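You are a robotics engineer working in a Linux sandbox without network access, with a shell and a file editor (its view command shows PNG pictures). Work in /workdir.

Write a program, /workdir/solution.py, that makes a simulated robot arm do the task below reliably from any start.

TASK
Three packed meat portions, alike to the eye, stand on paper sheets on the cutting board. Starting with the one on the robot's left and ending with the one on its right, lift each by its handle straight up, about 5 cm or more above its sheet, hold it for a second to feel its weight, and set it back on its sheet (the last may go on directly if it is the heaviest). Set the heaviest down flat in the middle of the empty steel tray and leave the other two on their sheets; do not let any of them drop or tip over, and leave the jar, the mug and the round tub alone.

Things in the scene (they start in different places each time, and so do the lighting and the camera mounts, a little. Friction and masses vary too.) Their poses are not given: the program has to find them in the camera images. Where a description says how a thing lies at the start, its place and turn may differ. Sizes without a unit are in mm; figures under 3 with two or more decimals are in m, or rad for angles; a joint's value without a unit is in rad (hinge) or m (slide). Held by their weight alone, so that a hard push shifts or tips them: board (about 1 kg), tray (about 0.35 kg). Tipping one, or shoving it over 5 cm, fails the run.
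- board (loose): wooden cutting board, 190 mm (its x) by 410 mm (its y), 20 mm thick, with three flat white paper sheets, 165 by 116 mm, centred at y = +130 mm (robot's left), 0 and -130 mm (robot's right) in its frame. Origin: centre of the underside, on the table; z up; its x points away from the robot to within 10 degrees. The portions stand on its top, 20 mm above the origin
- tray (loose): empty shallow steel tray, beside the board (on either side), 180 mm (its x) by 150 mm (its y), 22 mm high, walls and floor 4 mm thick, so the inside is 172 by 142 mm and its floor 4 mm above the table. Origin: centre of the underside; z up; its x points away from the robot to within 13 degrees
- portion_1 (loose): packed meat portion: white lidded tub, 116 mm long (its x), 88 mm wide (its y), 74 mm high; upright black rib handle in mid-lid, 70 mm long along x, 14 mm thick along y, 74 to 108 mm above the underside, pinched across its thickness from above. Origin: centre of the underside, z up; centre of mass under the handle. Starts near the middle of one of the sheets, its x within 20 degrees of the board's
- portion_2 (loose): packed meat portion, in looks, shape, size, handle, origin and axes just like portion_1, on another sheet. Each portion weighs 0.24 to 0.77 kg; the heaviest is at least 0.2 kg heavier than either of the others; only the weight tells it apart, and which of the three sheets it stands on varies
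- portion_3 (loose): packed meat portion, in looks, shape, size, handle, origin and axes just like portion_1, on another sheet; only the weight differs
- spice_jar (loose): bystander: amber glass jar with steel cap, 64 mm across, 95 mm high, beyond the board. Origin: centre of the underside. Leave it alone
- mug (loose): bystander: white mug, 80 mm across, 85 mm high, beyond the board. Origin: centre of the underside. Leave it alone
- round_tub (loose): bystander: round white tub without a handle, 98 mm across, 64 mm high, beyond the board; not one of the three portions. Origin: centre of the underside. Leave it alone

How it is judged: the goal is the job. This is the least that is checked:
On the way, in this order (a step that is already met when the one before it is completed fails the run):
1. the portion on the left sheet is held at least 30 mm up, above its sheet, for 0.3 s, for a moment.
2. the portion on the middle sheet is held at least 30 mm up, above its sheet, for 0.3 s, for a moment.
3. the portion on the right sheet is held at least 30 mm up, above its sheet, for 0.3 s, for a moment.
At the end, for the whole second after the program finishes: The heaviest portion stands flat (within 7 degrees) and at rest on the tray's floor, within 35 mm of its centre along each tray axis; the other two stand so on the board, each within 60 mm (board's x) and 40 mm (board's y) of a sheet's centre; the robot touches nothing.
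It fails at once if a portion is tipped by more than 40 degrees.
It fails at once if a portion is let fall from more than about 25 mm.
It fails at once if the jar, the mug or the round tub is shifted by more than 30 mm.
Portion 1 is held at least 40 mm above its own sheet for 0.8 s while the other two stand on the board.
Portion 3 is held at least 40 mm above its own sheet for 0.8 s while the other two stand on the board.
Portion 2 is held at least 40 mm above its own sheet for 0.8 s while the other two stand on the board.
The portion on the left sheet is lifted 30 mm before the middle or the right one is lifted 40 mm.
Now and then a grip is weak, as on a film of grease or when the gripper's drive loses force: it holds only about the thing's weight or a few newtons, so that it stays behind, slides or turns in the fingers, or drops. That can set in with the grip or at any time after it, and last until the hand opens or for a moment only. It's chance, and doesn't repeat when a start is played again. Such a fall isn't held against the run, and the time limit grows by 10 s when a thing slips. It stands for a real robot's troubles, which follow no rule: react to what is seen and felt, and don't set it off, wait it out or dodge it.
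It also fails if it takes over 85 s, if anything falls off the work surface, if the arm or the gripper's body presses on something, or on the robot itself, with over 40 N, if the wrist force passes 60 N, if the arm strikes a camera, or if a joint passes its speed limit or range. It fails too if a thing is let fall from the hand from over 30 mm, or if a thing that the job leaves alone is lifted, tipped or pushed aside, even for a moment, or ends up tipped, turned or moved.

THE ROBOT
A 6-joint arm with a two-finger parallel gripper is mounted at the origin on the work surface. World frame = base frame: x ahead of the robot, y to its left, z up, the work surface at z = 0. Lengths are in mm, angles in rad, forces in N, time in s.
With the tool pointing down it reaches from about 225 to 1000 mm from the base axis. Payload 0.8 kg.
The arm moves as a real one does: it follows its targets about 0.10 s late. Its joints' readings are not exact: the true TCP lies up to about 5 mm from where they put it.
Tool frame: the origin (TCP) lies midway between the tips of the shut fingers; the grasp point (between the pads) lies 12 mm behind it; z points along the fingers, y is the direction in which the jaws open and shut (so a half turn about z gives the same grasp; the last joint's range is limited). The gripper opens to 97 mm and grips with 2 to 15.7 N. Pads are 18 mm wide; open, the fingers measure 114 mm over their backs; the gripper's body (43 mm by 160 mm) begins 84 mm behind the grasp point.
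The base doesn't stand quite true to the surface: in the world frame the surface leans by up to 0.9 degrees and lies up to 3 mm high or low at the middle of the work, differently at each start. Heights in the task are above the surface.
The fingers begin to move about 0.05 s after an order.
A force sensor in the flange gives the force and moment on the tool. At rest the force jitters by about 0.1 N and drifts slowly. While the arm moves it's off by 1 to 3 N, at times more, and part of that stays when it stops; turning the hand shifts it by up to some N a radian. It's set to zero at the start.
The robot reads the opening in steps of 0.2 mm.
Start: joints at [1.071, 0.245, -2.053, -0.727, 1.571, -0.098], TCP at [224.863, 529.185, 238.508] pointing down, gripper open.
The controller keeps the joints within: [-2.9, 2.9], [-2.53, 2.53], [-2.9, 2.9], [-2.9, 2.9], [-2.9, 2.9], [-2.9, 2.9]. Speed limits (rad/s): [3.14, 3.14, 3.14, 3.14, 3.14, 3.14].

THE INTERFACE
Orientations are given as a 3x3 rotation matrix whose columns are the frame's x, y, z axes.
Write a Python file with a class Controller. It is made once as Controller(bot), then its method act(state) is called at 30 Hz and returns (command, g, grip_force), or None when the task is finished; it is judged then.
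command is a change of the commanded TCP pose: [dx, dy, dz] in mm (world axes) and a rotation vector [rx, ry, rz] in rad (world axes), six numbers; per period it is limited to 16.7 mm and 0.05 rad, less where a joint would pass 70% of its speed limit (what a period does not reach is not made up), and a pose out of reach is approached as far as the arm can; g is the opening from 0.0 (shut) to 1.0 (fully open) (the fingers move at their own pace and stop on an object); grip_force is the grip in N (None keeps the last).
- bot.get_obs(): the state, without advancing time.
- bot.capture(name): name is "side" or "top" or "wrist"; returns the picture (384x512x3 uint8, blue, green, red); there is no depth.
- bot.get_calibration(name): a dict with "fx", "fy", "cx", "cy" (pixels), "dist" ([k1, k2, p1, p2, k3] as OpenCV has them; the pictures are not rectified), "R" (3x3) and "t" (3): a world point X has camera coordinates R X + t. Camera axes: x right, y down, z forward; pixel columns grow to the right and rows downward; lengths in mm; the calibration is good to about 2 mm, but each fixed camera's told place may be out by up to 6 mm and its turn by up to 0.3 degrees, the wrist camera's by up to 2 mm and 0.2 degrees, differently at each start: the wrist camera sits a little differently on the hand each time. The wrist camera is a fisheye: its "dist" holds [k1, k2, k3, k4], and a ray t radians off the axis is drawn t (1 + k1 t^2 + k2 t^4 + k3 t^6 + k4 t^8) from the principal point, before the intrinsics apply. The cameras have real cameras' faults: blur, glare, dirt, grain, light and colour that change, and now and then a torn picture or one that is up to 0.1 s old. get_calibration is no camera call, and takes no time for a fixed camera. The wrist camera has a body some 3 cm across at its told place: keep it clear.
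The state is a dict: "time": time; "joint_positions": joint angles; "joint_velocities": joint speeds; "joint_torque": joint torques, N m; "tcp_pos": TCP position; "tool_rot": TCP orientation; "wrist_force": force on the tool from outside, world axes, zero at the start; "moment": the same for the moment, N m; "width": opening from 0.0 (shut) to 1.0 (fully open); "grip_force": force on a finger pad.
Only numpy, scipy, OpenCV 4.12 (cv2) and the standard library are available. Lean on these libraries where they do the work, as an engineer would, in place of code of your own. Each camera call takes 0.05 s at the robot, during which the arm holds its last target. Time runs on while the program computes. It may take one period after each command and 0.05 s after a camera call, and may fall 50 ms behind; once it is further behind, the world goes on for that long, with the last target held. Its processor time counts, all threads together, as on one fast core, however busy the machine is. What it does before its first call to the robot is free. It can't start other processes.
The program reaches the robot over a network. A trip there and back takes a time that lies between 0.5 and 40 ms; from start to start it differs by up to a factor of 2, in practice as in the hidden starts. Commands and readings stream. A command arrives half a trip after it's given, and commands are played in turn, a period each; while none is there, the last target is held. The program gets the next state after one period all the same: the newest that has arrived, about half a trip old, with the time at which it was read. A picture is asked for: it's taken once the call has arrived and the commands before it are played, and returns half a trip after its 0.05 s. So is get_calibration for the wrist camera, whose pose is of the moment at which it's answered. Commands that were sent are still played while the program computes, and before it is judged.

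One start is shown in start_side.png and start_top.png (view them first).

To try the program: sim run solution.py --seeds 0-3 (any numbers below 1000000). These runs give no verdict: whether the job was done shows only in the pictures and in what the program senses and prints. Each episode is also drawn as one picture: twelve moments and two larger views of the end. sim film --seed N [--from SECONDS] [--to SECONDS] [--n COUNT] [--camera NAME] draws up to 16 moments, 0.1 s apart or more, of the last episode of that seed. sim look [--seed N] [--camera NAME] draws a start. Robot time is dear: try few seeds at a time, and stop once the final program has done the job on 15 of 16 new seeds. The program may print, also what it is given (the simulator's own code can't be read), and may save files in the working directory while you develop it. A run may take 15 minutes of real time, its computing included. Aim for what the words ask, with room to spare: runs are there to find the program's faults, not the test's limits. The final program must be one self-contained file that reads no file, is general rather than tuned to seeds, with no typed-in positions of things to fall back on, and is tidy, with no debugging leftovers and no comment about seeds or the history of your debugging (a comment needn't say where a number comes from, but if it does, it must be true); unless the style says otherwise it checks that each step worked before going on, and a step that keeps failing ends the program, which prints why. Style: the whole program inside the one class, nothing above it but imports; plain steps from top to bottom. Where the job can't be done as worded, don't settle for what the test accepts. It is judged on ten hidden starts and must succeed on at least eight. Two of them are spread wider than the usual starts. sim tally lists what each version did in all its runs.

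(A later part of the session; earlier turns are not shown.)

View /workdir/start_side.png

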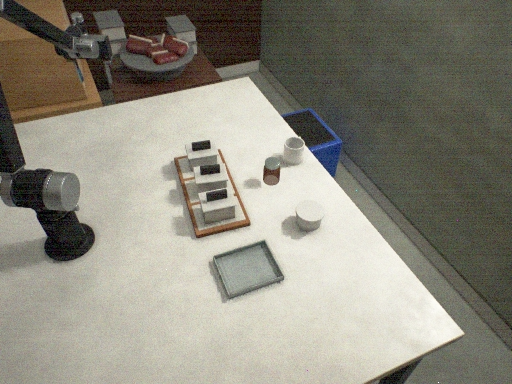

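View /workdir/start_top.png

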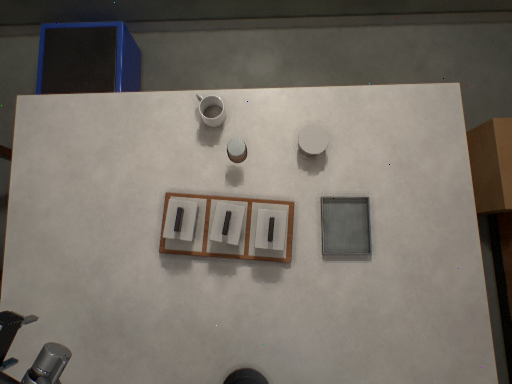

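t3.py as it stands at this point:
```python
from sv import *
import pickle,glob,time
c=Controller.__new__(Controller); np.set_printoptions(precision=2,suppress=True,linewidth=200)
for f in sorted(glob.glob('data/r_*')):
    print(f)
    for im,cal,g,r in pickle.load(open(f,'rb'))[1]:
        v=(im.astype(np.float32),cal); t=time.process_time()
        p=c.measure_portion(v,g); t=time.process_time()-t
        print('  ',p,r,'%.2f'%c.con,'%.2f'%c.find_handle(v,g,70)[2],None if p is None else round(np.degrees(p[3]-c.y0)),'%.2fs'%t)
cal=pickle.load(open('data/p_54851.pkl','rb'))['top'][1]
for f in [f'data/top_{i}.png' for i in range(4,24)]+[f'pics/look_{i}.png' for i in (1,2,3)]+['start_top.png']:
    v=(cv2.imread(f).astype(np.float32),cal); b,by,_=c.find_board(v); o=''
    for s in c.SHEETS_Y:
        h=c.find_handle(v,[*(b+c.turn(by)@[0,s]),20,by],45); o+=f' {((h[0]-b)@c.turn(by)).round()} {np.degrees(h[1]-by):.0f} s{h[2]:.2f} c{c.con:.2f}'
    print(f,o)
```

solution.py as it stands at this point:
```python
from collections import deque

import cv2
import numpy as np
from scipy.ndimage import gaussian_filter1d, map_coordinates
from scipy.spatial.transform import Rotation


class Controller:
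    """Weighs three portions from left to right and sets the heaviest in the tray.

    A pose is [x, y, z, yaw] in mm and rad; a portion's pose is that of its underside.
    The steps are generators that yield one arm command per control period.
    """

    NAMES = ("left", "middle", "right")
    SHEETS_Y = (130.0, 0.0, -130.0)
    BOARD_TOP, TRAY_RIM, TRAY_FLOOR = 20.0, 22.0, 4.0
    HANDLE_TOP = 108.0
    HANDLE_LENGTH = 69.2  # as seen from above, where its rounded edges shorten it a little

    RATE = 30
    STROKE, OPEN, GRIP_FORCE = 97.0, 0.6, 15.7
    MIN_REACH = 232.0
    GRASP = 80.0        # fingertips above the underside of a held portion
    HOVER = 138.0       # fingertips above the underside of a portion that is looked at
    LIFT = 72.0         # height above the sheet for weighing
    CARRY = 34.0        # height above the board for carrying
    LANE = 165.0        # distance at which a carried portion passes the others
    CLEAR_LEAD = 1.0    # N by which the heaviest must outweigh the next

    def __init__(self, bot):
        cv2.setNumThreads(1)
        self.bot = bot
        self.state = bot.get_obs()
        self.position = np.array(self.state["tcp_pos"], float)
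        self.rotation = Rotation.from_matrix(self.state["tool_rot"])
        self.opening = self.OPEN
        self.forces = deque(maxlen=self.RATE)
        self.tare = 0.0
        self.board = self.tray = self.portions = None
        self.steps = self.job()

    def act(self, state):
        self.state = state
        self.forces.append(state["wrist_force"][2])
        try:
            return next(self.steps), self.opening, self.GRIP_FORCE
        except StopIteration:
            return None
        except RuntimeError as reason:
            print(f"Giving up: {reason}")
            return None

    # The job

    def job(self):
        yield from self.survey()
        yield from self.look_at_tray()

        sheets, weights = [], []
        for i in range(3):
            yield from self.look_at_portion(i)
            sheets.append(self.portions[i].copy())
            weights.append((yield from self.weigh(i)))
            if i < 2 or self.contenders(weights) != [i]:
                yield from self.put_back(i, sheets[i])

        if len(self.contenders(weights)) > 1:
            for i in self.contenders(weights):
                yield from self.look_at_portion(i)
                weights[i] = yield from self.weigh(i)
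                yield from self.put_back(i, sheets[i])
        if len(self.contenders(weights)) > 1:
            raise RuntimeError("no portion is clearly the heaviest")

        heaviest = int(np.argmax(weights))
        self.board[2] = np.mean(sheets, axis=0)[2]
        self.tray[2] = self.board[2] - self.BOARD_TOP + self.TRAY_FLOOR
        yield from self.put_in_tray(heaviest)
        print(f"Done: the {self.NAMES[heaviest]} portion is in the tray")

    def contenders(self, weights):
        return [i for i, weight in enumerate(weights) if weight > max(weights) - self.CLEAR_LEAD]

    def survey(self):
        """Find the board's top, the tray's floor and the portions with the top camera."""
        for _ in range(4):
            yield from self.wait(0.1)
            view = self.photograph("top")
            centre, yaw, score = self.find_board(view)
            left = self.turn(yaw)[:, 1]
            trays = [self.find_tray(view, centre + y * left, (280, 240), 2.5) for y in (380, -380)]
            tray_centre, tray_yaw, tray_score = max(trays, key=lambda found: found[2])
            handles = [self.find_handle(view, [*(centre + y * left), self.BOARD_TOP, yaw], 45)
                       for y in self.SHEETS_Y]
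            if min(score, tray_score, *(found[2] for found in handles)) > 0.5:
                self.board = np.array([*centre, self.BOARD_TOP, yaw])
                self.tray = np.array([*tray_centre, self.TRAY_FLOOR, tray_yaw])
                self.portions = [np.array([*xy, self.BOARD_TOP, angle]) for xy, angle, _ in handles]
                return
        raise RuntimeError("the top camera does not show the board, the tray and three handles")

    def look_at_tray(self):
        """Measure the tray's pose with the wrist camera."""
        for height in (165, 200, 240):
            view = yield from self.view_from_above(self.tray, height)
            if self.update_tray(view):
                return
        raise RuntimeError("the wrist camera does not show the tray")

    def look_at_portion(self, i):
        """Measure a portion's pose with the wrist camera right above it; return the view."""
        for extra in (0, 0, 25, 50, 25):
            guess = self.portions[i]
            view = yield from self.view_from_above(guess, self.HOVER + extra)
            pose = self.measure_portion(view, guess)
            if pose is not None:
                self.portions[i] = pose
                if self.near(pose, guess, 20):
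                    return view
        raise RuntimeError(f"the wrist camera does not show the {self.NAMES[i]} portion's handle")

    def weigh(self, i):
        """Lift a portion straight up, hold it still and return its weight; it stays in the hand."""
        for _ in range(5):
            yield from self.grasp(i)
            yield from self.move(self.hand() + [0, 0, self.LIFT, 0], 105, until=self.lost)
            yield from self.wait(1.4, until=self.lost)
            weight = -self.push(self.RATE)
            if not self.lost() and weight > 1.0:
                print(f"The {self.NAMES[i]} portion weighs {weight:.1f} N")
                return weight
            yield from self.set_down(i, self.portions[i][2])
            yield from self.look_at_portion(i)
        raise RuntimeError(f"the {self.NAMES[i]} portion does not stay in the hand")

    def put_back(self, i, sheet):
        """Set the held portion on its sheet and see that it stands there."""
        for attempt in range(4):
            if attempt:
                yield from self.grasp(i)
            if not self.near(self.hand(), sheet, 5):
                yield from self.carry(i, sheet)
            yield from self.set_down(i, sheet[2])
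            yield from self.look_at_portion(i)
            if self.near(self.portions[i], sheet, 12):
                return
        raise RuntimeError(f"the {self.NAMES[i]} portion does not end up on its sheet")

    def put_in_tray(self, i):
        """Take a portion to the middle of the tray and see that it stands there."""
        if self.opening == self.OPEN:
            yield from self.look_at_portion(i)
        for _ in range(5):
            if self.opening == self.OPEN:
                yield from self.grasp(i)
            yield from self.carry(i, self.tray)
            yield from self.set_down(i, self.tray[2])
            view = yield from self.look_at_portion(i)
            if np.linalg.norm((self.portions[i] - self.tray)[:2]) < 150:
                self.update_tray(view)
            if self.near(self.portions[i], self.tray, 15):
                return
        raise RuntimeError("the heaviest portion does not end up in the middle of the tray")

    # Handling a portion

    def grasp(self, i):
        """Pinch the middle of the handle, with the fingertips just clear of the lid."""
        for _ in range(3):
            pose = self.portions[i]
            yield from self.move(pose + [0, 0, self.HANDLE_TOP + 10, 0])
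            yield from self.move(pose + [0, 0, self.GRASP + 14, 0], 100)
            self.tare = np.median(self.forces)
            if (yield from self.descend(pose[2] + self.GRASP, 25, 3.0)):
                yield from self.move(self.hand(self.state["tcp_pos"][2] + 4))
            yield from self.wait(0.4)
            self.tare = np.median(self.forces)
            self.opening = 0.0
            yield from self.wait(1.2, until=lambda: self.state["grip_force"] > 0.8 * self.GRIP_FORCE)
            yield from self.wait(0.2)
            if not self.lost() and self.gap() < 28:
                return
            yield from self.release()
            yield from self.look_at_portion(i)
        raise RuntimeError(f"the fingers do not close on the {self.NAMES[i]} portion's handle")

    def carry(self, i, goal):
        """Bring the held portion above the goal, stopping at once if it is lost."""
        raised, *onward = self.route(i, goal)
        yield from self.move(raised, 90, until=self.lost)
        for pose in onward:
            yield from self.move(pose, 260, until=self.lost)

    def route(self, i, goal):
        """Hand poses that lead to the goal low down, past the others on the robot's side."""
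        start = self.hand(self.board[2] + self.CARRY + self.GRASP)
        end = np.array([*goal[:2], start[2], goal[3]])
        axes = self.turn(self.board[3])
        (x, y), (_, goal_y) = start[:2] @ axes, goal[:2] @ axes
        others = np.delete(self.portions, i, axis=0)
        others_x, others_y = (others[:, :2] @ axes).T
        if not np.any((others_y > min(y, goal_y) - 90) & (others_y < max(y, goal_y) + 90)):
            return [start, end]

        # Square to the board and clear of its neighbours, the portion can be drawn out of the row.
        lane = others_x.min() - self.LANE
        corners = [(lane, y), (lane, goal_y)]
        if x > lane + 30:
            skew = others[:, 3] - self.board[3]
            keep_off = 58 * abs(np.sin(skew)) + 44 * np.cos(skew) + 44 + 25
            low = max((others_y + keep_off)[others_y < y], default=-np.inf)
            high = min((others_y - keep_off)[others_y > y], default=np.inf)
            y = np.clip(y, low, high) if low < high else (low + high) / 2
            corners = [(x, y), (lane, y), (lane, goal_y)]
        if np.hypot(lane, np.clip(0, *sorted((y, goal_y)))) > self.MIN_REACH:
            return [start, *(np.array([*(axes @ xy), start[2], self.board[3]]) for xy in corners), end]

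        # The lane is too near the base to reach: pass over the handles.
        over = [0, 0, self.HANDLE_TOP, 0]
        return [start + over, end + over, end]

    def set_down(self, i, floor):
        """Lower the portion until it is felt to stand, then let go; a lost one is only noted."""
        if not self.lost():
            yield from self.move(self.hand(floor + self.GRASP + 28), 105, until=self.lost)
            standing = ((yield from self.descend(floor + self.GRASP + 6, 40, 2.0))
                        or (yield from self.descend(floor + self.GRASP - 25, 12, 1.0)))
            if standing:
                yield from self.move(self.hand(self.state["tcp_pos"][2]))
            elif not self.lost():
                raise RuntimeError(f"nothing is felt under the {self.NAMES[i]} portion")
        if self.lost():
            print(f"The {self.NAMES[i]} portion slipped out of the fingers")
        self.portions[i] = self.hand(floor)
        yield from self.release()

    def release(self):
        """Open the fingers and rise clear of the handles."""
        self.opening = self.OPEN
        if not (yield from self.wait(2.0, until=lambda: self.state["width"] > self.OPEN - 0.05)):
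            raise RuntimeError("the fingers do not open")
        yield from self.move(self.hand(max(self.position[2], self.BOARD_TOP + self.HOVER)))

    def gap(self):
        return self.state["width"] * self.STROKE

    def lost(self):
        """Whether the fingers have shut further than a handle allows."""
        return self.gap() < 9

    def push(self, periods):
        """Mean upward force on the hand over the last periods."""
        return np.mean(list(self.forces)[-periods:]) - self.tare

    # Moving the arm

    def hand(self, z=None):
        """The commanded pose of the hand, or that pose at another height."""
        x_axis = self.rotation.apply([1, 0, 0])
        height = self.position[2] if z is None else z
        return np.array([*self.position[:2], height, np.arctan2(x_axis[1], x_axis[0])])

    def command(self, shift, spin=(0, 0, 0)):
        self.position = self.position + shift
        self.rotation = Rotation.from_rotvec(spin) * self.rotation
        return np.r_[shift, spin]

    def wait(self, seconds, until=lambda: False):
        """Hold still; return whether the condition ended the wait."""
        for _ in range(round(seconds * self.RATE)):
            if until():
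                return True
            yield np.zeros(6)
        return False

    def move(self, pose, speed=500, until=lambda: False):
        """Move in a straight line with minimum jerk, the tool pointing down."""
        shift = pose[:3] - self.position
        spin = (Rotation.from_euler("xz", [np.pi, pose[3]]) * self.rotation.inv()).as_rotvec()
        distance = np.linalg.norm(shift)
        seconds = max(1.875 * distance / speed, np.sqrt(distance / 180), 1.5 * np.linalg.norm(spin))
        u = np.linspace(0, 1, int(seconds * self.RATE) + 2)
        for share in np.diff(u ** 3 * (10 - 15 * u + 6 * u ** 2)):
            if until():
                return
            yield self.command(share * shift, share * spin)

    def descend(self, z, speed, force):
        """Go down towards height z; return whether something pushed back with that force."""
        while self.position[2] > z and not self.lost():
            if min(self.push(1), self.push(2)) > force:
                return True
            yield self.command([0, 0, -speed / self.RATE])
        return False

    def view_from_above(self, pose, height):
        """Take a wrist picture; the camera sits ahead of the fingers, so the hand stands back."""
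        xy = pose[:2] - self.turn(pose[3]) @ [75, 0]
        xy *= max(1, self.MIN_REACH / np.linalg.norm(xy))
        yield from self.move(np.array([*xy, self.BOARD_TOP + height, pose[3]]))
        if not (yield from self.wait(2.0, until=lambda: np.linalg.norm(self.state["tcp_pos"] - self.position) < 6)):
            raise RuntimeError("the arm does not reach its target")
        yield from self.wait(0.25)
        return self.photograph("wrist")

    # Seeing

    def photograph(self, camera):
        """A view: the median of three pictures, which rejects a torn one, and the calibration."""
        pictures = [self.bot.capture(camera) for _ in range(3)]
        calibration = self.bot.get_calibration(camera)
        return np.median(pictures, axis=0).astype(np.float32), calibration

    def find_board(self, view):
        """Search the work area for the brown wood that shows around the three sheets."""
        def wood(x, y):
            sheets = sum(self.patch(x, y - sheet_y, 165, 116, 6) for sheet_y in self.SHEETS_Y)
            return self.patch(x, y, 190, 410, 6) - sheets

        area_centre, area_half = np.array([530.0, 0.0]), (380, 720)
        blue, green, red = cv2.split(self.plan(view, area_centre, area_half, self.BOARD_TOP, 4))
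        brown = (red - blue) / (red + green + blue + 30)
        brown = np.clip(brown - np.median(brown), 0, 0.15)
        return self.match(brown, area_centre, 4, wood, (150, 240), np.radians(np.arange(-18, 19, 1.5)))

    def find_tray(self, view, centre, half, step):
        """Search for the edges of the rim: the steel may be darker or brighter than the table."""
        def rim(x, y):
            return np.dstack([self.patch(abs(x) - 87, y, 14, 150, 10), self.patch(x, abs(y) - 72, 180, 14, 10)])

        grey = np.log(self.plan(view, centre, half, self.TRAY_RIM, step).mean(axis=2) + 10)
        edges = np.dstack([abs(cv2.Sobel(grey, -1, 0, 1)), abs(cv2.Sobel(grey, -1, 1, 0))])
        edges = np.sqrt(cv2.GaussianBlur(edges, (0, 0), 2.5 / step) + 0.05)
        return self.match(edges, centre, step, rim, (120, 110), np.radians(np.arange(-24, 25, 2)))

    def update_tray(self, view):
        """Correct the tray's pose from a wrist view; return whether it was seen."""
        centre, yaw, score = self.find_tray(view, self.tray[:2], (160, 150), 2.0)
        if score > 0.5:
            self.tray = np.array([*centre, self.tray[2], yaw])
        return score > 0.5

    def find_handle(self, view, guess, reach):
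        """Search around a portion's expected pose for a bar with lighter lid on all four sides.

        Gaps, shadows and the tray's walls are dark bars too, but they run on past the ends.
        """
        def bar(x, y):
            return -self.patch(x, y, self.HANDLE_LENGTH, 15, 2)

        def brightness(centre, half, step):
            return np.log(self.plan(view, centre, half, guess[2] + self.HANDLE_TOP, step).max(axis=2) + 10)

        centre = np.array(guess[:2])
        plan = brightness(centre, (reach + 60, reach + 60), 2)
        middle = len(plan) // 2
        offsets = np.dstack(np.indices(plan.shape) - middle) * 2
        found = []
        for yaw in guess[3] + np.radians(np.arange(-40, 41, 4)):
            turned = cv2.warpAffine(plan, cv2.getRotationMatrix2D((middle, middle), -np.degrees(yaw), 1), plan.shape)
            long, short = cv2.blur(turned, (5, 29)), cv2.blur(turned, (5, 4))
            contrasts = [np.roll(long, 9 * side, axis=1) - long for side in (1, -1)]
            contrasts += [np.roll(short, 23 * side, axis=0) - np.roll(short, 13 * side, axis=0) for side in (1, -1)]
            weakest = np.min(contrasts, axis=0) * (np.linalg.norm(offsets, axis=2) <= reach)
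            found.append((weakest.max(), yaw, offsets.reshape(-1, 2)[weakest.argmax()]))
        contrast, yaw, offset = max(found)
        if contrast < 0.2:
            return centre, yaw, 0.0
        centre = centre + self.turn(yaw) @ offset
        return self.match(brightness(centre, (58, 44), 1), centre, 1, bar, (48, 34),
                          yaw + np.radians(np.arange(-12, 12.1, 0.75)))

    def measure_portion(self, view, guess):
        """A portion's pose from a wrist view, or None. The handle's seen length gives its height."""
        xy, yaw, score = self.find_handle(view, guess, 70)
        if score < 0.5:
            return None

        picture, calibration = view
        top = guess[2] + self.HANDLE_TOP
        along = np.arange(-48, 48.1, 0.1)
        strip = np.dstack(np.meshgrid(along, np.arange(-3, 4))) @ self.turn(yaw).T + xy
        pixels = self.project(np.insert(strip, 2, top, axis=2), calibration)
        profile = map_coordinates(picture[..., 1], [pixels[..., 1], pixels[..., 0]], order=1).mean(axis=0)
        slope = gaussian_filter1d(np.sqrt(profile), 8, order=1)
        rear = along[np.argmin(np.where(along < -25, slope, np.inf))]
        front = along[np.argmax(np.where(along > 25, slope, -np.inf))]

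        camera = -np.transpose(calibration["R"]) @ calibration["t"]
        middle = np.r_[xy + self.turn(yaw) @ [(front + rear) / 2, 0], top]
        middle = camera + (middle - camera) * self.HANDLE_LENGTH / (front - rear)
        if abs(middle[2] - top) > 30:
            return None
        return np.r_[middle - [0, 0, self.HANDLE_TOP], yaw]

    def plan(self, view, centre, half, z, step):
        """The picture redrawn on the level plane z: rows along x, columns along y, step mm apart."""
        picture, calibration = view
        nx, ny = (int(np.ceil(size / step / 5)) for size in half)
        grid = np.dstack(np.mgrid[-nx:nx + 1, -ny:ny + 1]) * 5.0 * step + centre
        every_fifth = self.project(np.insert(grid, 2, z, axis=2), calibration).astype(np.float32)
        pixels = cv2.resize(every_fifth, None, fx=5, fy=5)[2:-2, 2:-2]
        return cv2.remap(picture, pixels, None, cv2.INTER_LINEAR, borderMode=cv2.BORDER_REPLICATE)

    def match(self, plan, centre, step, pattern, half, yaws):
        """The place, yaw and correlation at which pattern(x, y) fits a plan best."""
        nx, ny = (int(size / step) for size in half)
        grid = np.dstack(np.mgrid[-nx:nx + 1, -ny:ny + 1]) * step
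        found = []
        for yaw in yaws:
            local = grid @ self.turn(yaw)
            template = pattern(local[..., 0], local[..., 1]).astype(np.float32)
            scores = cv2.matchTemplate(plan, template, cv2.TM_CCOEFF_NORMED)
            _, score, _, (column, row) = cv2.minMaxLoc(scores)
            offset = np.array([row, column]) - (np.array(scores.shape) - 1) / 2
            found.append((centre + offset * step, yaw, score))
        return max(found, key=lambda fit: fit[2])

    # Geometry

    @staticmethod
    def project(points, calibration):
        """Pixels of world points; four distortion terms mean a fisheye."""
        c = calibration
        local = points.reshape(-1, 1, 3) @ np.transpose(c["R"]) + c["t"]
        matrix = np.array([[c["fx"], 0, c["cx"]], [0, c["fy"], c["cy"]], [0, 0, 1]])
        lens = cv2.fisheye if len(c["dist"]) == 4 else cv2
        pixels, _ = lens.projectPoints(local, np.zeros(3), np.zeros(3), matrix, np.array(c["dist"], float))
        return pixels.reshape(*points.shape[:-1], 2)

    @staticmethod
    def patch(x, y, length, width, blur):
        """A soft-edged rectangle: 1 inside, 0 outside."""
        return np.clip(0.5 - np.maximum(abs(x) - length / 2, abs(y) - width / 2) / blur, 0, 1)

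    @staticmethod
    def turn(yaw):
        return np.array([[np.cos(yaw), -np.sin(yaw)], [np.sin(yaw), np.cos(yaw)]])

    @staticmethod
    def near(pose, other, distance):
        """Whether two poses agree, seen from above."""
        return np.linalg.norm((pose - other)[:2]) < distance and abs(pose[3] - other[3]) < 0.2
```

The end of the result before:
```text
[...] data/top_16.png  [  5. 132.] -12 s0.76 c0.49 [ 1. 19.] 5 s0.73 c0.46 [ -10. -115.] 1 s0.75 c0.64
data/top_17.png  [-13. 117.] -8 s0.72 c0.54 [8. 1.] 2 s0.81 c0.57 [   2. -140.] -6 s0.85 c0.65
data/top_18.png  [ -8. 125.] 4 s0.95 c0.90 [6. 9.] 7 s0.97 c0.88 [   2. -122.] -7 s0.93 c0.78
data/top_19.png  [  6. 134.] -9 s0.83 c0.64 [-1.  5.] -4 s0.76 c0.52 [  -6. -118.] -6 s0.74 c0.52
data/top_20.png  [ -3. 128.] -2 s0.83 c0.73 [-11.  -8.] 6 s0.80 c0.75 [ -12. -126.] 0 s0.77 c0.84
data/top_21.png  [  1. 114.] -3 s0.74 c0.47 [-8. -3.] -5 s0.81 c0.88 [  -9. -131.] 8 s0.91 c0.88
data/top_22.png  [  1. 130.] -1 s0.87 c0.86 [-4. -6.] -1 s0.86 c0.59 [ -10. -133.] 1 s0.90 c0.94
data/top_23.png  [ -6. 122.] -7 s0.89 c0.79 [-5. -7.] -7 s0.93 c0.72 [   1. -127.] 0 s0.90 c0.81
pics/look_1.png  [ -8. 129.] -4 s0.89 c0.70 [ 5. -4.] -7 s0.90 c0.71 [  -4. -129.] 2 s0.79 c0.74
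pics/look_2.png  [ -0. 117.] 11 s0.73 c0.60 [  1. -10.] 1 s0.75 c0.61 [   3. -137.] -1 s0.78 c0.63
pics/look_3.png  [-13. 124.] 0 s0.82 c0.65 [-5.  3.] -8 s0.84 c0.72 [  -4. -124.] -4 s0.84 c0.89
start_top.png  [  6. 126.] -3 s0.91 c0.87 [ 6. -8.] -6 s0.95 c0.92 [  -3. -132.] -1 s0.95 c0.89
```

```bash
cd /workdir; python3 -c "
from sv import *
import pickle
c=Controller.__new__(Controller)
M=pickle.load(open('data/r_39452.pkl','rb'))[1]
cv2.imwrite('v.png',np.hstack([c.plan((m[0],m[1]),m[2][:2],(110,150),130,.5) for m in M[:3]]))"
```

View /workdir/v.png

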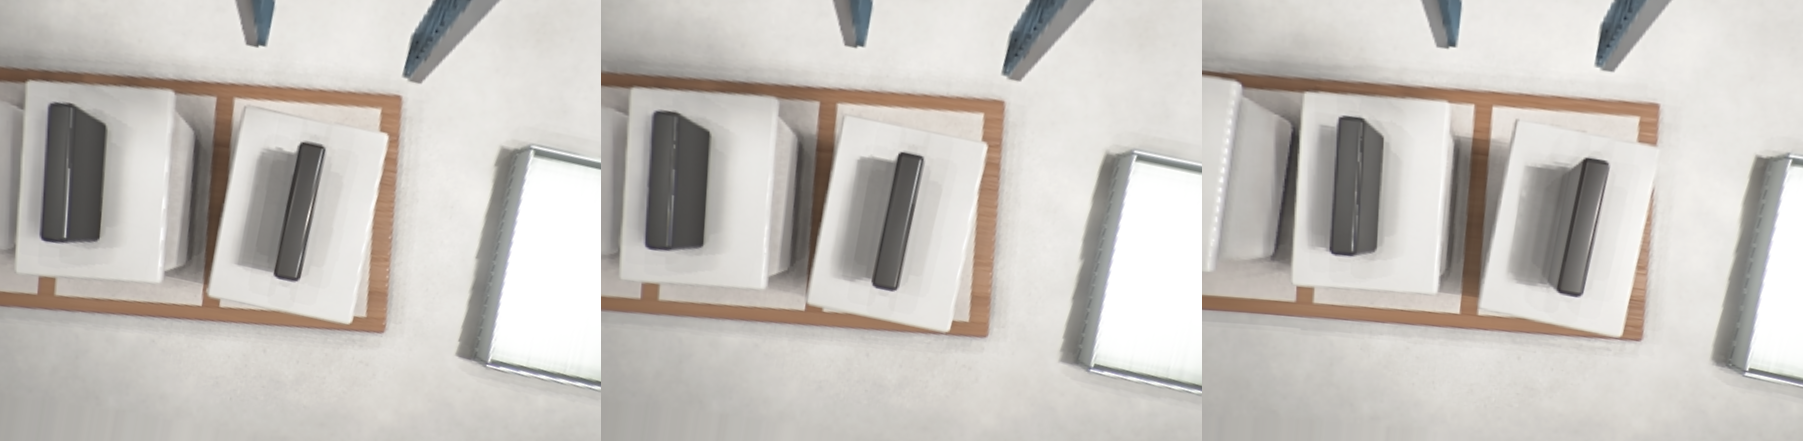

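```bash
cd /workdir; python3 - <<'E'
s=open('solution.py').read()
a=s.index("    def find_handle("); b=s.index("        picture, calibration = view\n        top =")
s=s[:a]+'''    def find_handle(self, view, guess, reach):
        """Search around a portion's expected pose for a black bar with white lid on all four sides.

        Gaps, shadows and the tray's walls are dark bars too, but they are brown or run on past the ends.
        """
        def bar(x, y):
            return -self.patch(x, y, self.HANDLE_LENGTH, 15, 2)

        centre, top = np.array(guess[:2]), guess[2] + self.HANDLE_TOP
        plan = np.log(self.plan(view, centre, (reach + 60, reach + 60), top, 2) + 10)
        plan -= np.median(plan - plan[..., 1:2], axis=(0, 1))  # takes out the light's colour
        middle = len(plan) // 2
        offsets = np.dstack(np.indices(plan.shape[:2]) - middle) * 2
        within_reach = np.linalg.norm(offsets, axis=2) <= reach
        found = []
        for yaw in guess[3] + np.radians(np.arange(-40, 41, 4)):
            turning = cv2.getRotationMatrix2D((middle, middle), -np.degrees(yaw), 1)
            turned = cv2.warpAffine(plan, turning, plan.shape[:2])
            sides, ends = (np.array(cv2.split(cv2.blur(turned, size))) for size in ((5, 29), (5, 4)))
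            contrasts = []
            for way in (1, -1):
                contrasts.append(np.roll(sides.min(0), 9 * way, axis=1) - sides.max(0))
                contrasts.append(np.roll(ends.min(0), 22 * way, axis=0) - np.roll(ends.max(0), 13 * way, axis=0))
            weakest = np.min(contrasts, axis=0) * within_reach
            found.append((weakest.max(), yaw, offsets.reshape(-1, 2)[weakest.argmax()]))
        contrast, yaw, offset = max(found)
        if contrast < 0.22:
            return centre, yaw, 0.0

        centre = centre + self.turn(yaw) @ offset
        close_up = np.log(self.plan(view, centre, (58, 44), top, 1).max(axis=2) + 10)
        return self.match(close_up, centre, 1, bar, (48, 34), yaw + np.radians(np.arange(-15, 16)))

    def measure_portion(self, view, guess):
        """A portion's pose from a wrist view, or None. The handle's seen length gives its height."""
        for reach in (25, 75):
            xy, yaw, score = self.find_handle(view, guess, reach)
            if score > 0.5:
                break
        else:
            return None

'''+s[b:]
s=s.replace("""        for extra in (0, 0, 25, 50, 25):
""","""        others = np.delete(self.portions, i, axis=0)
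        for extra in (0, 0, 25, 50, 25):
""").replace("""            if pose is not None:
""","""            if pose is not None and np.linalg.norm((others - pose)[:, :2], axis=1).min() > 50:
""")
open('solution.py','w').write(s)
open('sv.py','w').write(s.replace("        if contrast < 0.2","        self.con=contrast; self.y0=yaw\n        if contrast < 0.2"))
E
python3 t3.py
```

```text
data/r_33459.pkl
   [469.46 375.29  14.49   0.01] [469.49 375.29  14.21   0.01] 0.69 0.87 0 0.06s
   [469.59 374.99  13.1    0.01] [469.64 375.32  13.1    0.  ] 0.58 0.87 -4 0.05s
   [444.38 243.17  13.64  -0.1 ] [444.36 243.41  13.36  -0.09] 0.66 0.82 -2 0.06s
   [444.8  242.93  14.18  -0.09] [444.85 243.44  14.18  -0.09] 0.57 0.84 0 0.05s
   [432.8  125.31  14.22  -0.1 ] [432.8  125.34  14.51  -0.09] 0.60 0.81 2 0.05s
   [433.28 124.45  14.23  -0.09] [433.28 124.39  13.95  -0.09] 0.57 0.83 4 0.06s
   [445.8  243.92  14.18  -0.09] [445.75 243.45  14.18  -0.09] 0.58 0.85 0 0.07s
   [442.09 239.36  13.28  -0.09] [442.13 239.53  13.54  -0.09] 0.51 0.83 0 0.07s
   [419.33 -94.81   5.52  -0.26] [419.33 -94.9    5.24  -0.26] 0.75 0.82 1 0.06s
   [ 438.45 -102.07   -1.08   -0.12] [ 438.56 -101.66   -1.08   -0.13] 0.72 0.83 1 0.05s
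data/r_39452.pkl
   [465.76 -21.59  22.89  -0.2 ] [465.76 -21.57  22.63  -0.2 ] 0.59 0.83 9 0.05s
   [466.28 -23.75  21.57  -0.2 ] [463.95 -64.23  47.05  -0.14] 0.56 0.81 8 0.05s
   [465.85 -28.79  19.79  -0.26] [462.86 -80.43  44.03  -0.07] 0.40 0.66 13 0.05s
   [464.87 -86.83  42.62  -0.05] [464.92 -86.49  43.09  -0.04] 0.44 0.68 25 0.05s
   [466.84 -87.89  43.09  -0.03] [466.74 -87.52  43.56  -0.01] 0.47 0.68 25 0.05s
   [465.85 -86.81  34.44  -0.17] [465.15 -88.25  30.44  -0.04] 0.42 0.69 19 0.05s
data/r_58591.pkl
   [ 459.04 -185.42   22.11   -0.1 ] [ 459.04 -185.76   22.11   -0.1 ] 0.57 0.82 4 0.05s
   [ 460.07 -186.35   21.84   -0.1 ] [ 460.08 -186.76   21.84   -0.1 ] 0.57 0.82 8 0.05s
   [ 435.81 -307.95   22.37   -0.23] [ 435.82 -307.93   22.37   -0.22] 0.66 0.80 5 0.05s
   [ 436.53 -308.73   21.58   -0.24] [ 436.55 -308.85   21.58   -0.23] 0.68 0.79 7 0.05s
   [ 437.25 -439.89   22.37   -0.03] [ 437.25 -440.21   22.63   -0.04] 0.65 0.79 8 0.05s
   [ 437.79 -440.21   22.1    -0.04] [ 437.77 -440.16   21.84   -0.05] 0.69 0.82 0 0.05s
   [ 460.79 -186.43   21.58   -0.1 ] [ 460.81 -185.83   21.58   -0.1 ] 0.58 0.83 8 0.05s
   [ 471.85 -107.68   21.99   -0.08] [ 471.97 -107.08   21.99   -0.09] 0.39 0.76 2 0.05s
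   [ 472.59 -106.99   21.46   -0.09] [ 472.59 -107.02   21.2    -0.1 ] 0.57 0.83 4 0.05s
   [409.08  29.86  18.77  -0.29] [437.54  22.58  31.26  -0.16] 0.24 0.53 11 0.08s
   None [436.49  16.72  21.74  -0.2 ] 0.21 0.00 None 0.04s
   [398.87  23.84  -5.97  -0.3 ] [398.92  23.98  -5.97  -0.3 ] 0.24 0.60 10 0.08s
   None None 0.27 0.60 None 0.04s
   [387.74  24.02 -13.35  -0.34] [424.78  13.53  21.69  -0.14] 0.27 0.55 6 0.05s
   None None 0.21 0.00 None 0.04s
   None [433.85  10.57  36.78  -0.14] 0.19 0.00 None 0.04s
   [439.71  10.61  59.83   0.  ] [439.69  10.64  59.83  -0.01] 0.24 0.58 -8 0.06s
data/top_4.png  [  1. 128.] 5 s0.84 c0.89 [7. 4.] 0 s0.90 c1.00 [  12. -134.] 9 s0.94 c0.94
data/top_5.png  [ 10. 128.] -3 s0.86 c0.63 [8. 5.] 0 s0.84 c0.68 [  -2. -121.] -6 s0.75 c0.65
data/top_6.png  [ -9. 119.] -7 s0.92 c1.04 [8. 3.] -8 s0.95 c1.05 [  -7. -125.] 1 s0.94 c0.99
data/top_7.png  [  3. 126.] -4 s0.90 c0.94 [-0.  1.] -4 s0.90 c0.94 [   6. -126.] 9 s0.93 c0.87
data/top_8.png  [ -4. 118.] -3 s0.76 c0.83 [-9. -2.] -3 s0.83 c0.88 [  -1. -135.] 8 s0.88 c0.89
data/top_9.png  [  1. 124.] -3 s0.84 c0.55 [7. 5.] -10 s0.86 c0.63 [   4. -130.] -6 s0.83 c0.59
data/top_10.png  [  6. 124.] -3 s0.81 c0.90 [ 0. -3.] 2 s0.84 c0.81 [  -2. -139.] -6 s0.88 c0.85
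data/top_11.png  [  4. 116.] 11 s0.80 c0.56 [ -5. -10.] 4 s0.87 c0.59 [  -2. -124.] 4 s0.91 c0.61
data/top_12.png  [  6. 120.] -1 s0.76 c0.55 [-6.  3.] -10 s0.73 c0.54 [   5. -122.] 0 s0.74 c0.57
data/top_13.png  [  3. 122.] -6 s0.78 c0.38 [-6.  4.] 1 s0.83 c0.51 [ -12. -121.] -4 s0.82 c0.56
data/top_14.png  [ -5. 132.] -1 s0.86 c0.82 [-0.  0.] -5 s0.83 c0.82 [  -2. -116.] 3 s0.80 c0.80
data/top_15.png  [  9. 128.] -3 s0.81 c0.83 [  8. -10.] 0 s0.87 c0.82 [  -5. -128.] -4 s0.89 c0.85
data/top_16.png  [  5. 131.] -7 s0.77 c0.46 [ 1. 19.] 5 s0.73 c0.47 [  -9. -116.] 1 s0.75 c0.62
data/top_17.png  [-12. 118.] -7 s0.72 c0.51 [8. 1.] 4 s0.81 c0.53 [   3. -140.] -5 s0.85 c0.62
data/top_18.png  [ -8. 125.] 4 s0.95 c0.86 [6. 9.] 7 s0.97 c0.87 [   1. -122.] -7 s0.93 c0.72
data/top_19.png  [  6. 134.] -8 s0.83 c0.64 [-1.  6.] -4 s0.76 c0.51 [  -6. -118.] -6 s0.74 c0.51
data/top_20.png  [ -4. 128.] -3 s0.83 c0.68 [-11.  -8.] 6 s0.80 c0.74 [ -12. -125.] 0 s0.77 c0.78
data/top_21.png  [  1. 114.] -2 s0.74 c0.40 [-8. -3.] -5 s0.81 c0.84 [  -9. -131.] 8 s0.91 c0.84
data/top_22.png  [  1. 130.] -1 s0.87 c0.83 [-4. -6.] -1 s0.86 c0.56 [ -10. -133.] 1 s0.90 c0.88
data/top_23.png  [ -6. 121.] -7 s0.89 c0.77 [-5. -7.] -7 s0.93 c0.69 [   1. -127.] 0 s0.90 c0.81
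pics/look_1.png  [ -8. 129.] -4 s0.89 c0.67 [ 5. -4.] -7 s0.89 c0.67 [  -4. -129.] 1 s0.79 c0.73
pics/look_2.png  [ -0. 117.] 11 s0.73 c0.59 [  1. -10.] 1 s0.75 c0.62 [   2. -137.] -1 s0.78 c0.64
pics/look_3.png  [-13. 124.] 0 s0.82 c0.62 [-5.  3.] -8 s0.84 c0.71 [  -4. -124.] -4 s0.84 c0.85
start_top.png  [  6. 125.] -3 s0.91 c0.86 [ 6. -8.] -6 s0.95 c0.90 [  -3. -132.] -1 s0.95 c0.89
```

```bash
cd /workdir; python3 - <<'E'
s=open('solution.py').read()
s=s.replace("""light's colour
""","""light's colour
        plan[..., 2] += 3 * np.maximum(plan[..., 2] - plan[..., 0] - 0.2, 0)  # keeps wood from counting as dark
""").replace("np.arange(-15, 16)","np.arange(-20, 21)").replace("contrast < 0.22","contrast < 0.25")
s=s.replace("""            if score > 0.5:
                break""","""            if score > 0.55:
                break""")
open('solution.py','w').write(s)
open('sv.py','w').write(s.replace("        if contrast < 0.2","        self.con=contrast; self.y0=yaw\n        if contrast < 0.2"))
E
python3 t3.py | sed -n '10,36p;44,48p'; cat solution.py devtail.py > dev.py; sim run dev.py --seeds 100-105
```

```text
   [419.33 -94.81   5.52  -0.26] [419.33 -94.9    5.24  -0.26] 0.75 0.82 1 0.06s
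   [ 438.45 -102.07   -1.08   -0.12] [ 438.56 -101.66   -1.08   -0.13] 0.72 0.83 1 0.07s
data/r_39452.pkl
   [465.76 -21.59  22.89  -0.2 ] [465.76 -21.57  22.63  -0.2 ] 0.59 0.83 9 0.06s
   [466.28 -23.75  21.57  -0.2 ] [463.95 -64.23  47.05  -0.14] 0.56 0.81 8 0.06s
   [465.85 -28.79  19.79  -0.26] [462.86 -80.43  44.03  -0.07] 0.40 0.66 13 0.07s
   [464.99 -86.34  43.33  -0.03] [464.92 -86.49  43.09  -0.04] 0.34 0.68 26 0.06s
   [463.29 -87.59  28.    -0.04] [466.74 -87.52  43.56  -0.01] 0.31 0.68 24 0.07s
   [465.21 -87.96  30.44  -0.04] [465.15 -88.25  30.44  -0.04] 0.36 0.69 26 0.07s
data/r_58591.pkl
   [ 459.04 -185.42   22.11   -0.1 ] [ 459.04 -185.76   22.11   -0.1 ] 0.57 0.82 4 0.06s
   [ 460.07 -186.35   21.84   -0.1 ] [ 460.08 -186.76   21.84   -0.1 ] 0.57 0.82 8 0.06s
   [ 435.81 -307.95   22.37   -0.23] [ 435.82 -307.93   22.37   -0.22] 0.66 0.80 5 0.06s
   [ 436.53 -308.73   21.58   -0.24] [ 436.55 -308.85   21.58   -0.23] 0.68 0.79 7 0.06s
   [ 437.25 -439.89   22.37   -0.03] [ 437.25 -440.21   22.63   -0.04] 0.65 0.79 8 0.06s
   [ 437.79 -440.21   22.1    -0.04] [ 437.77 -440.16   21.84   -0.05] 0.69 0.82 0 0.06s
   [ 460.79 -186.43   21.58   -0.1 ] [ 460.81 -185.83   21.58   -0.1 ] 0.58 0.83 8 0.06s
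   [ 471.85 -107.68   21.99   -0.08] [ 471.97 -107.08   21.99   -0.09] 0.39 0.76 2 0.06s
   [ 472.59 -106.99   21.46   -0.09] [ 472.59 -107.02   21.2    -0.1 ] 0.57 0.83 4 0.07s
   None [437.54  22.58  31.26  -0.16] 0.24 0.00 None 0.04s
   None [436.49  16.72  21.74  -0.2 ] 0.21 0.00 None 0.04s
   None [398.92  23.98  -5.97  -0.3 ] 0.24 0.00 None 0.04s
   None None 0.27 0.60 None 0.06s
   None [424.78  13.53  21.69  -0.14] 0.26 0.55 None 0.13s
   None None 0.21 0.00 None 0.04s
   None [433.85  10.57  36.78  -0.14] 0.19 0.00 None 0.04s
   [427.96 -69.87  39.88  -0.42] [439.69  10.64  59.83  -0.01] 0.26 0.00 -32 0.09s
data/top_11.png  [  4. 116.] 11 s0.80 c0.56 [ -5. -10.] 4 s0.87 c0.59 [  -2. -124.] 4 s0.91 c0.61
data/top_12.png  [  6. 120.] -1 s0.76 c0.55 [-6.  3.] -10 s0.73 c0.54 [   5. -122.] 0 s0.74 c0.57
data/top_13.png  [  3. 122.] -6 s0.78 c0.38 [-6.  4.] 1 s0.83 c0.51 [ -12. -121.] -4 s0.82 c0.56
data/top_14.png  [ -5. 132.] -1 s0.86 c0.82 [-0.  0.] -5 s0.83 c0.82 [  -2. -116.] 3 s0.80 c0.80
data/top_15.png  [  9. 128.] -3 s0.81 c0.83 [  8. -10.] 0 s0.87 c0.82 [  -5. -128.] -4 s0.89 c0.85
seed 100: ran (62.33 s, 0.7 s of it while the program computed)
  peaks (forces smoothed over 0.04 s; joint_speed as a share of its limit): {'wrist_N': 8.47, 'joint_speed': 0.38}
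  printed:
    tray [784.1  650.75] 0.35 tray [ 622.4  -185.25] 0.76 top 0.77 top 0.78 top 0.87 tray [ 628.4  -177.25] 0.81 6.4 seen [616.38 330.44  20.     0.01] [ 1.24 18.02  0.   -0.05] 0.81
    The left portion slipped out of the fingers
    12.0 seen [613.57 328.46  18.92   0.01] [-2.81 -1.99 -1.08 -0.  ] 0.85
    The left portion weighs 7.2 N
    22.0 seen [614.82 328.65  18.92  -0.01] [ 1.25  0.19 -1.08 -0.02] 0.85
    23.4 seen [606.03 194.07  18.93   0.01] [ 1.96 13.08 -1.07  0.  ] 0.81
    The middle portion weighs 2.8 N
    33.3 seen [606.29 193.1   17.84  -0.01] [ 0.27 -0.97 -1.08 -0.02] 0.86
    34.7 seen [587.43  67.77  20.    -0.1 ] [ 1.38 10.39  0.    0.  ] 0.83
    The right portion weighs 4.0 N
    44.5 seen [587.98  66.81  19.73  -0.11] [ 0.55 -0.96 -0.27 -0.02] 0.87
    46.2 seen [615.56 328.74  19.99  -0.01] [0.74 0.1  1.07 0.  ] 0.85
    60.6 seen [ 629.96 -179.45    4.22    0.17] [ 1.56 -2.2   0.58  0.  ] 0.83
    tray [ 628.4  -177.25] 0.56 Done: the left portion is in the tray
    data/r_59269.pkl err [ 1.56 -2.2   0.58  0.  ]
seed 101: ran (45.18 s, 0.54 s of it while the program computed)
  peaks (forces smoothed over 0.04 s; joint_speed as a share of its limit): {'wrist_N': 12.0, 'joint_speed': 0.36}
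  printed:
    tray [517.55  49.87] 0.80 tray [ 602.45 -809.87] 0.50 top 0.81 top 0.72 top 0.72 tray [519.55  49.87] 0.81 4.5 seen [ 456.25 -162.27   15.06    0.04] [-0.99  0.1  -4.94  0.  ] 0.84
    The left portion weighs 4.3 N
    14.3 seen [ 457.83 -162.51   15.06    0.04] [ 1.59 -0.25  0.   -0.  ] 0.85
    15.6 seen [ 457.35 -291.11   17.84    0.03] [ 1.02 -5.69 -2.16  0.02] 0.83
    The middle portion weighs 3.8 N
    25.4 seen [ 458.09 -291.3    17.02    0.04] [ 0.73 -0.18 -0.82  0.02] 0.85
    26.8 seen [ 468.35 -425.19   18.38    0.01] [ 1.31 -9.05 -1.62  0.  ] 0.84
    The right portion weighs 7.2 N
    43.5 seen [520.35  49.81   0.8   -0.03] [ 0.8  -0.06 -0.3   0.  ] 0.86
    tray [517.55  49.87] 0.56 Done: the right portion is in the tray
    data/r_41666.pkl err [ 2.8  -0.06 -0.3  -0.  ]
seed 102: ran (56.09 s, 0.62 s of it while the program computed)
  peaks (forces smoothed over 0.04 s; joint_speed as a share of its limit): {'wrist_N': 8.73, 'joint_speed': 0.42}
  printed:
    tray [516.39 339.48] 0.20 tray [ 559.11 -289.48] 0.87 top 0.81 top 0.84 top 0.82 tray [ 559.11 -295.48] 0.84 6.6 seen [511.18 200.63  18.93   0.07] [-2.73 -0.16 -1.07  0.02] 0.84
    The left portion weighs 7.2 N
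    16.5 seen [512.15 201.15  19.19   0.07] [0.97 0.53 0.27 0.  ] 0.83
    17.8 seen [510.3   82.88  17.57   0.02] [-2.59 -1.19 -2.43 -0.02] 0.82
    The middle portion weighs 4.5 N
    27.1 seen [510.72  83.59  17.57   0.  ] [ 0.42  0.71  0.   -0.02] 0.84
    28.5 seen [495.19 -51.07  15.08   0.05] [-2.94 -2.17 -4.92 -0.  ] 0.81
    The right portion weighs 3.6 N
    38.2 seen [495.95 -51.16  15.35   0.05] [ 0.77 -0.1   0.27  0.  ] 0.83
    39.9 seen [512.65 201.73  19.19   0.07] [0.5  0.57 0.   0.  ] 0.83
    54.4 seen [ 559.71 -296.53   -0.89    0.03] [ 0.6  -1.05 -2.08  0.  ] 0.83
    tray [ 557.11 -295.48] 0.62 Done: the left portion is in the tray
    data/r_47172.pkl err [ 2.6  -1.05 -2.08 -0.  ]
seed 103: ran (49.03 s, 0.68 s of it while the program computed)
  peaks (forces smoothed over 0.04 s; joint_speed as a share of its limit): {'wrist_N': 8.81, 'joint_speed': 0.28}
  printed:
    tray [480.28 259.92] 0.77 tray [ 554.72 -365.92] 0.19 top 0.87 top 0.95 top 0.88 tray [476.28 253.92] 0.82 4.3 seen [513.1    9.27  16.48   0.02] [-1.59 -8.02 -3.52 -0.02] 0.89
    The left portion weighs 7.3 N
    14.1 seen [514.29   7.27  17.02   0.  ] [ 1.2  -2.    0.54 -0.02] 0.90
    15.5 seen [ 538.78 -121.89   16.18    0.  ] [  0.64 -10.1   -3.82   0.  ] 0.91
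    The middle portion weighs 3.9 N
    25.3 seen [ 539.43 -123.87   15.09    0.  ] [ 0.65 -1.98 -1.1   0.  ] 0.91
    26.6 seen [ 534.78 -243.28   17.02    0.07] [  0.76 -11.91  -2.98  -0.02] 0.89
    The right portion weighs 3.2 N
    36.3 seen [ 535.23 -245.18   16.47    0.07] [ 0.45 -1.9  -0.54  0.  ] 0.90
    38.0 seen [514.77   7.29  16.48   0.  ] [ 0.48  0.02 -0.54  0.  ] 0.90
    47.3 seen [477.11 252.38   1.44   0.07] [ 0.83 -1.54  0.88 -0.  ] 0.91
    tray [476.28 253.92] 0.56 Done: the left portion is in the tray
    data/r_40677.pkl err [ 0.83 -1.54  0.88  0.  ]
seed 104: ran (55.64 s, 0.72 s of it while the program computed)
  peaks (forces smoothed over 0.04 s; joint_speed as a share of its limit): {'wrist_N': 9.36, 'joint_speed': 0.48}
  printed:
    tray [508.22 369.92] 0.18 tray [ 456.28 -248.42] 0.81 top 0.86 top 0.91 top 0.88 tray [ 460.28 -254.42] 0.87 6.3 seen [512.17 231.63  22.89  -0.16] [4.67 4.13 2.89 0.  ] 0.90
    The left portion weighs 7.4 N
    16.2 seen [513.33 232.26  22.89  -0.16] [1.16 0.63 0.   0.  ] 0.89
    17.5 seen [498.42 104.36  21.59  -0.09] [4.08 0.96 1.59 0.  ] 0.90
    The middle portion weighs 3.8 N
    27.3 seen [499.55 104.54  21.32  -0.09] [ 1.12  0.18 -0.27  0.  ] 0.90
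    28.6 seen [474.41 -13.98  21.59  -0.03] [ 4.79 -0.89  1.59  0.  ] 0.87
    The right portion weighs 3.9 N
    38.4 seen [475.35 -13.58  20.52  -0.03] [ 0.94  0.4  -1.07  0.  ] 0.87
    40.1 seen [513.93 232.79  23.94  -0.16] [0.6  0.53 1.05 0.  ] 0.89
    54.0 seen [ 461.34 -254.59    4.57   -0.03] [ 1.06 -0.18 -1.45  0.  ] 0.89
    tray [ 460.28 -256.42] 0.60 Done: the left portion is in the tray
    data/r_62624.pkl err [ 1.06  1.82 -1.45  0.  ]
seed 105: ran (54.78 s, 0.65 s of it while the program computed)
  peaks (forces smoothed over 0.04 s; joint_speed as a share of its limit): {'wrist_N': 9.81, 'joint_speed': 0.46}
  printed:
    tray [517.  372.5] 0.24 tray [ 504.5 -300. ] 0.79 top 0.84 top 0.86 top 0.83 tray [ 500.5 -314. ] 0.87 6.7 seen [511.11 220.25  24.68   0.09] [-6.89 -5.75  4.68  0.  ] 0.90
    The left portion weighs 3.8 N
    16.5 seen [512.02 218.31  24.16   0.1 ] [ 0.91 -1.93 -0.52  0.02] 0.90
    18.0 seen [511.08  85.81  24.43   0.  ] [-6.23 -7.63  4.43  0.  ] 0.88
    The middle portion weighs 7.1 N
    27.8 seen [512.48  82.82  23.11   0.02] [ 1.4  -2.99 -1.31  0.02] 0.88
    29.1 seen [516.5  -39.49  23.92  -0.07] [-4.96 -7.81  3.92  0.  ] 0.86
    The right portion weighs 3.4 N
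    38.9 seen [517.15 -42.49  24.18  -0.05] [ 0.64 -2.99  0.26  0.02] 0.84
    40.3 seen [513.13  82.81  24.16   0.03] [ 0.65 -0.01  1.04  0.02] 0.87
    53.1 seen [ 501.59 -317.93    7.49    0.05] [ 1.09 -3.93 -0.86  0.02] 0.83
    tray [ 502.5 -312. ] 0.64 Done: the middle portion is in the tray
    data/r_35589.pkl err [-0.91 -5.93 -0.86  0.02]
seed 100 drawn, picture: /workdir/pics/film_16_100.png
seed 101 drawn, picture: /workdir/pics/film_16_101.png
seed 102 drawn, picture: /workdir/pics/film_16_102.png
seed 103 drawn, picture: /workdir/pics/film_16_103.png
seed 104 drawn, picture: /workdir/pics/film_16_104.png
seed 105 drawn, picture: /workdir/pics/film_16_105.png
6 run
```

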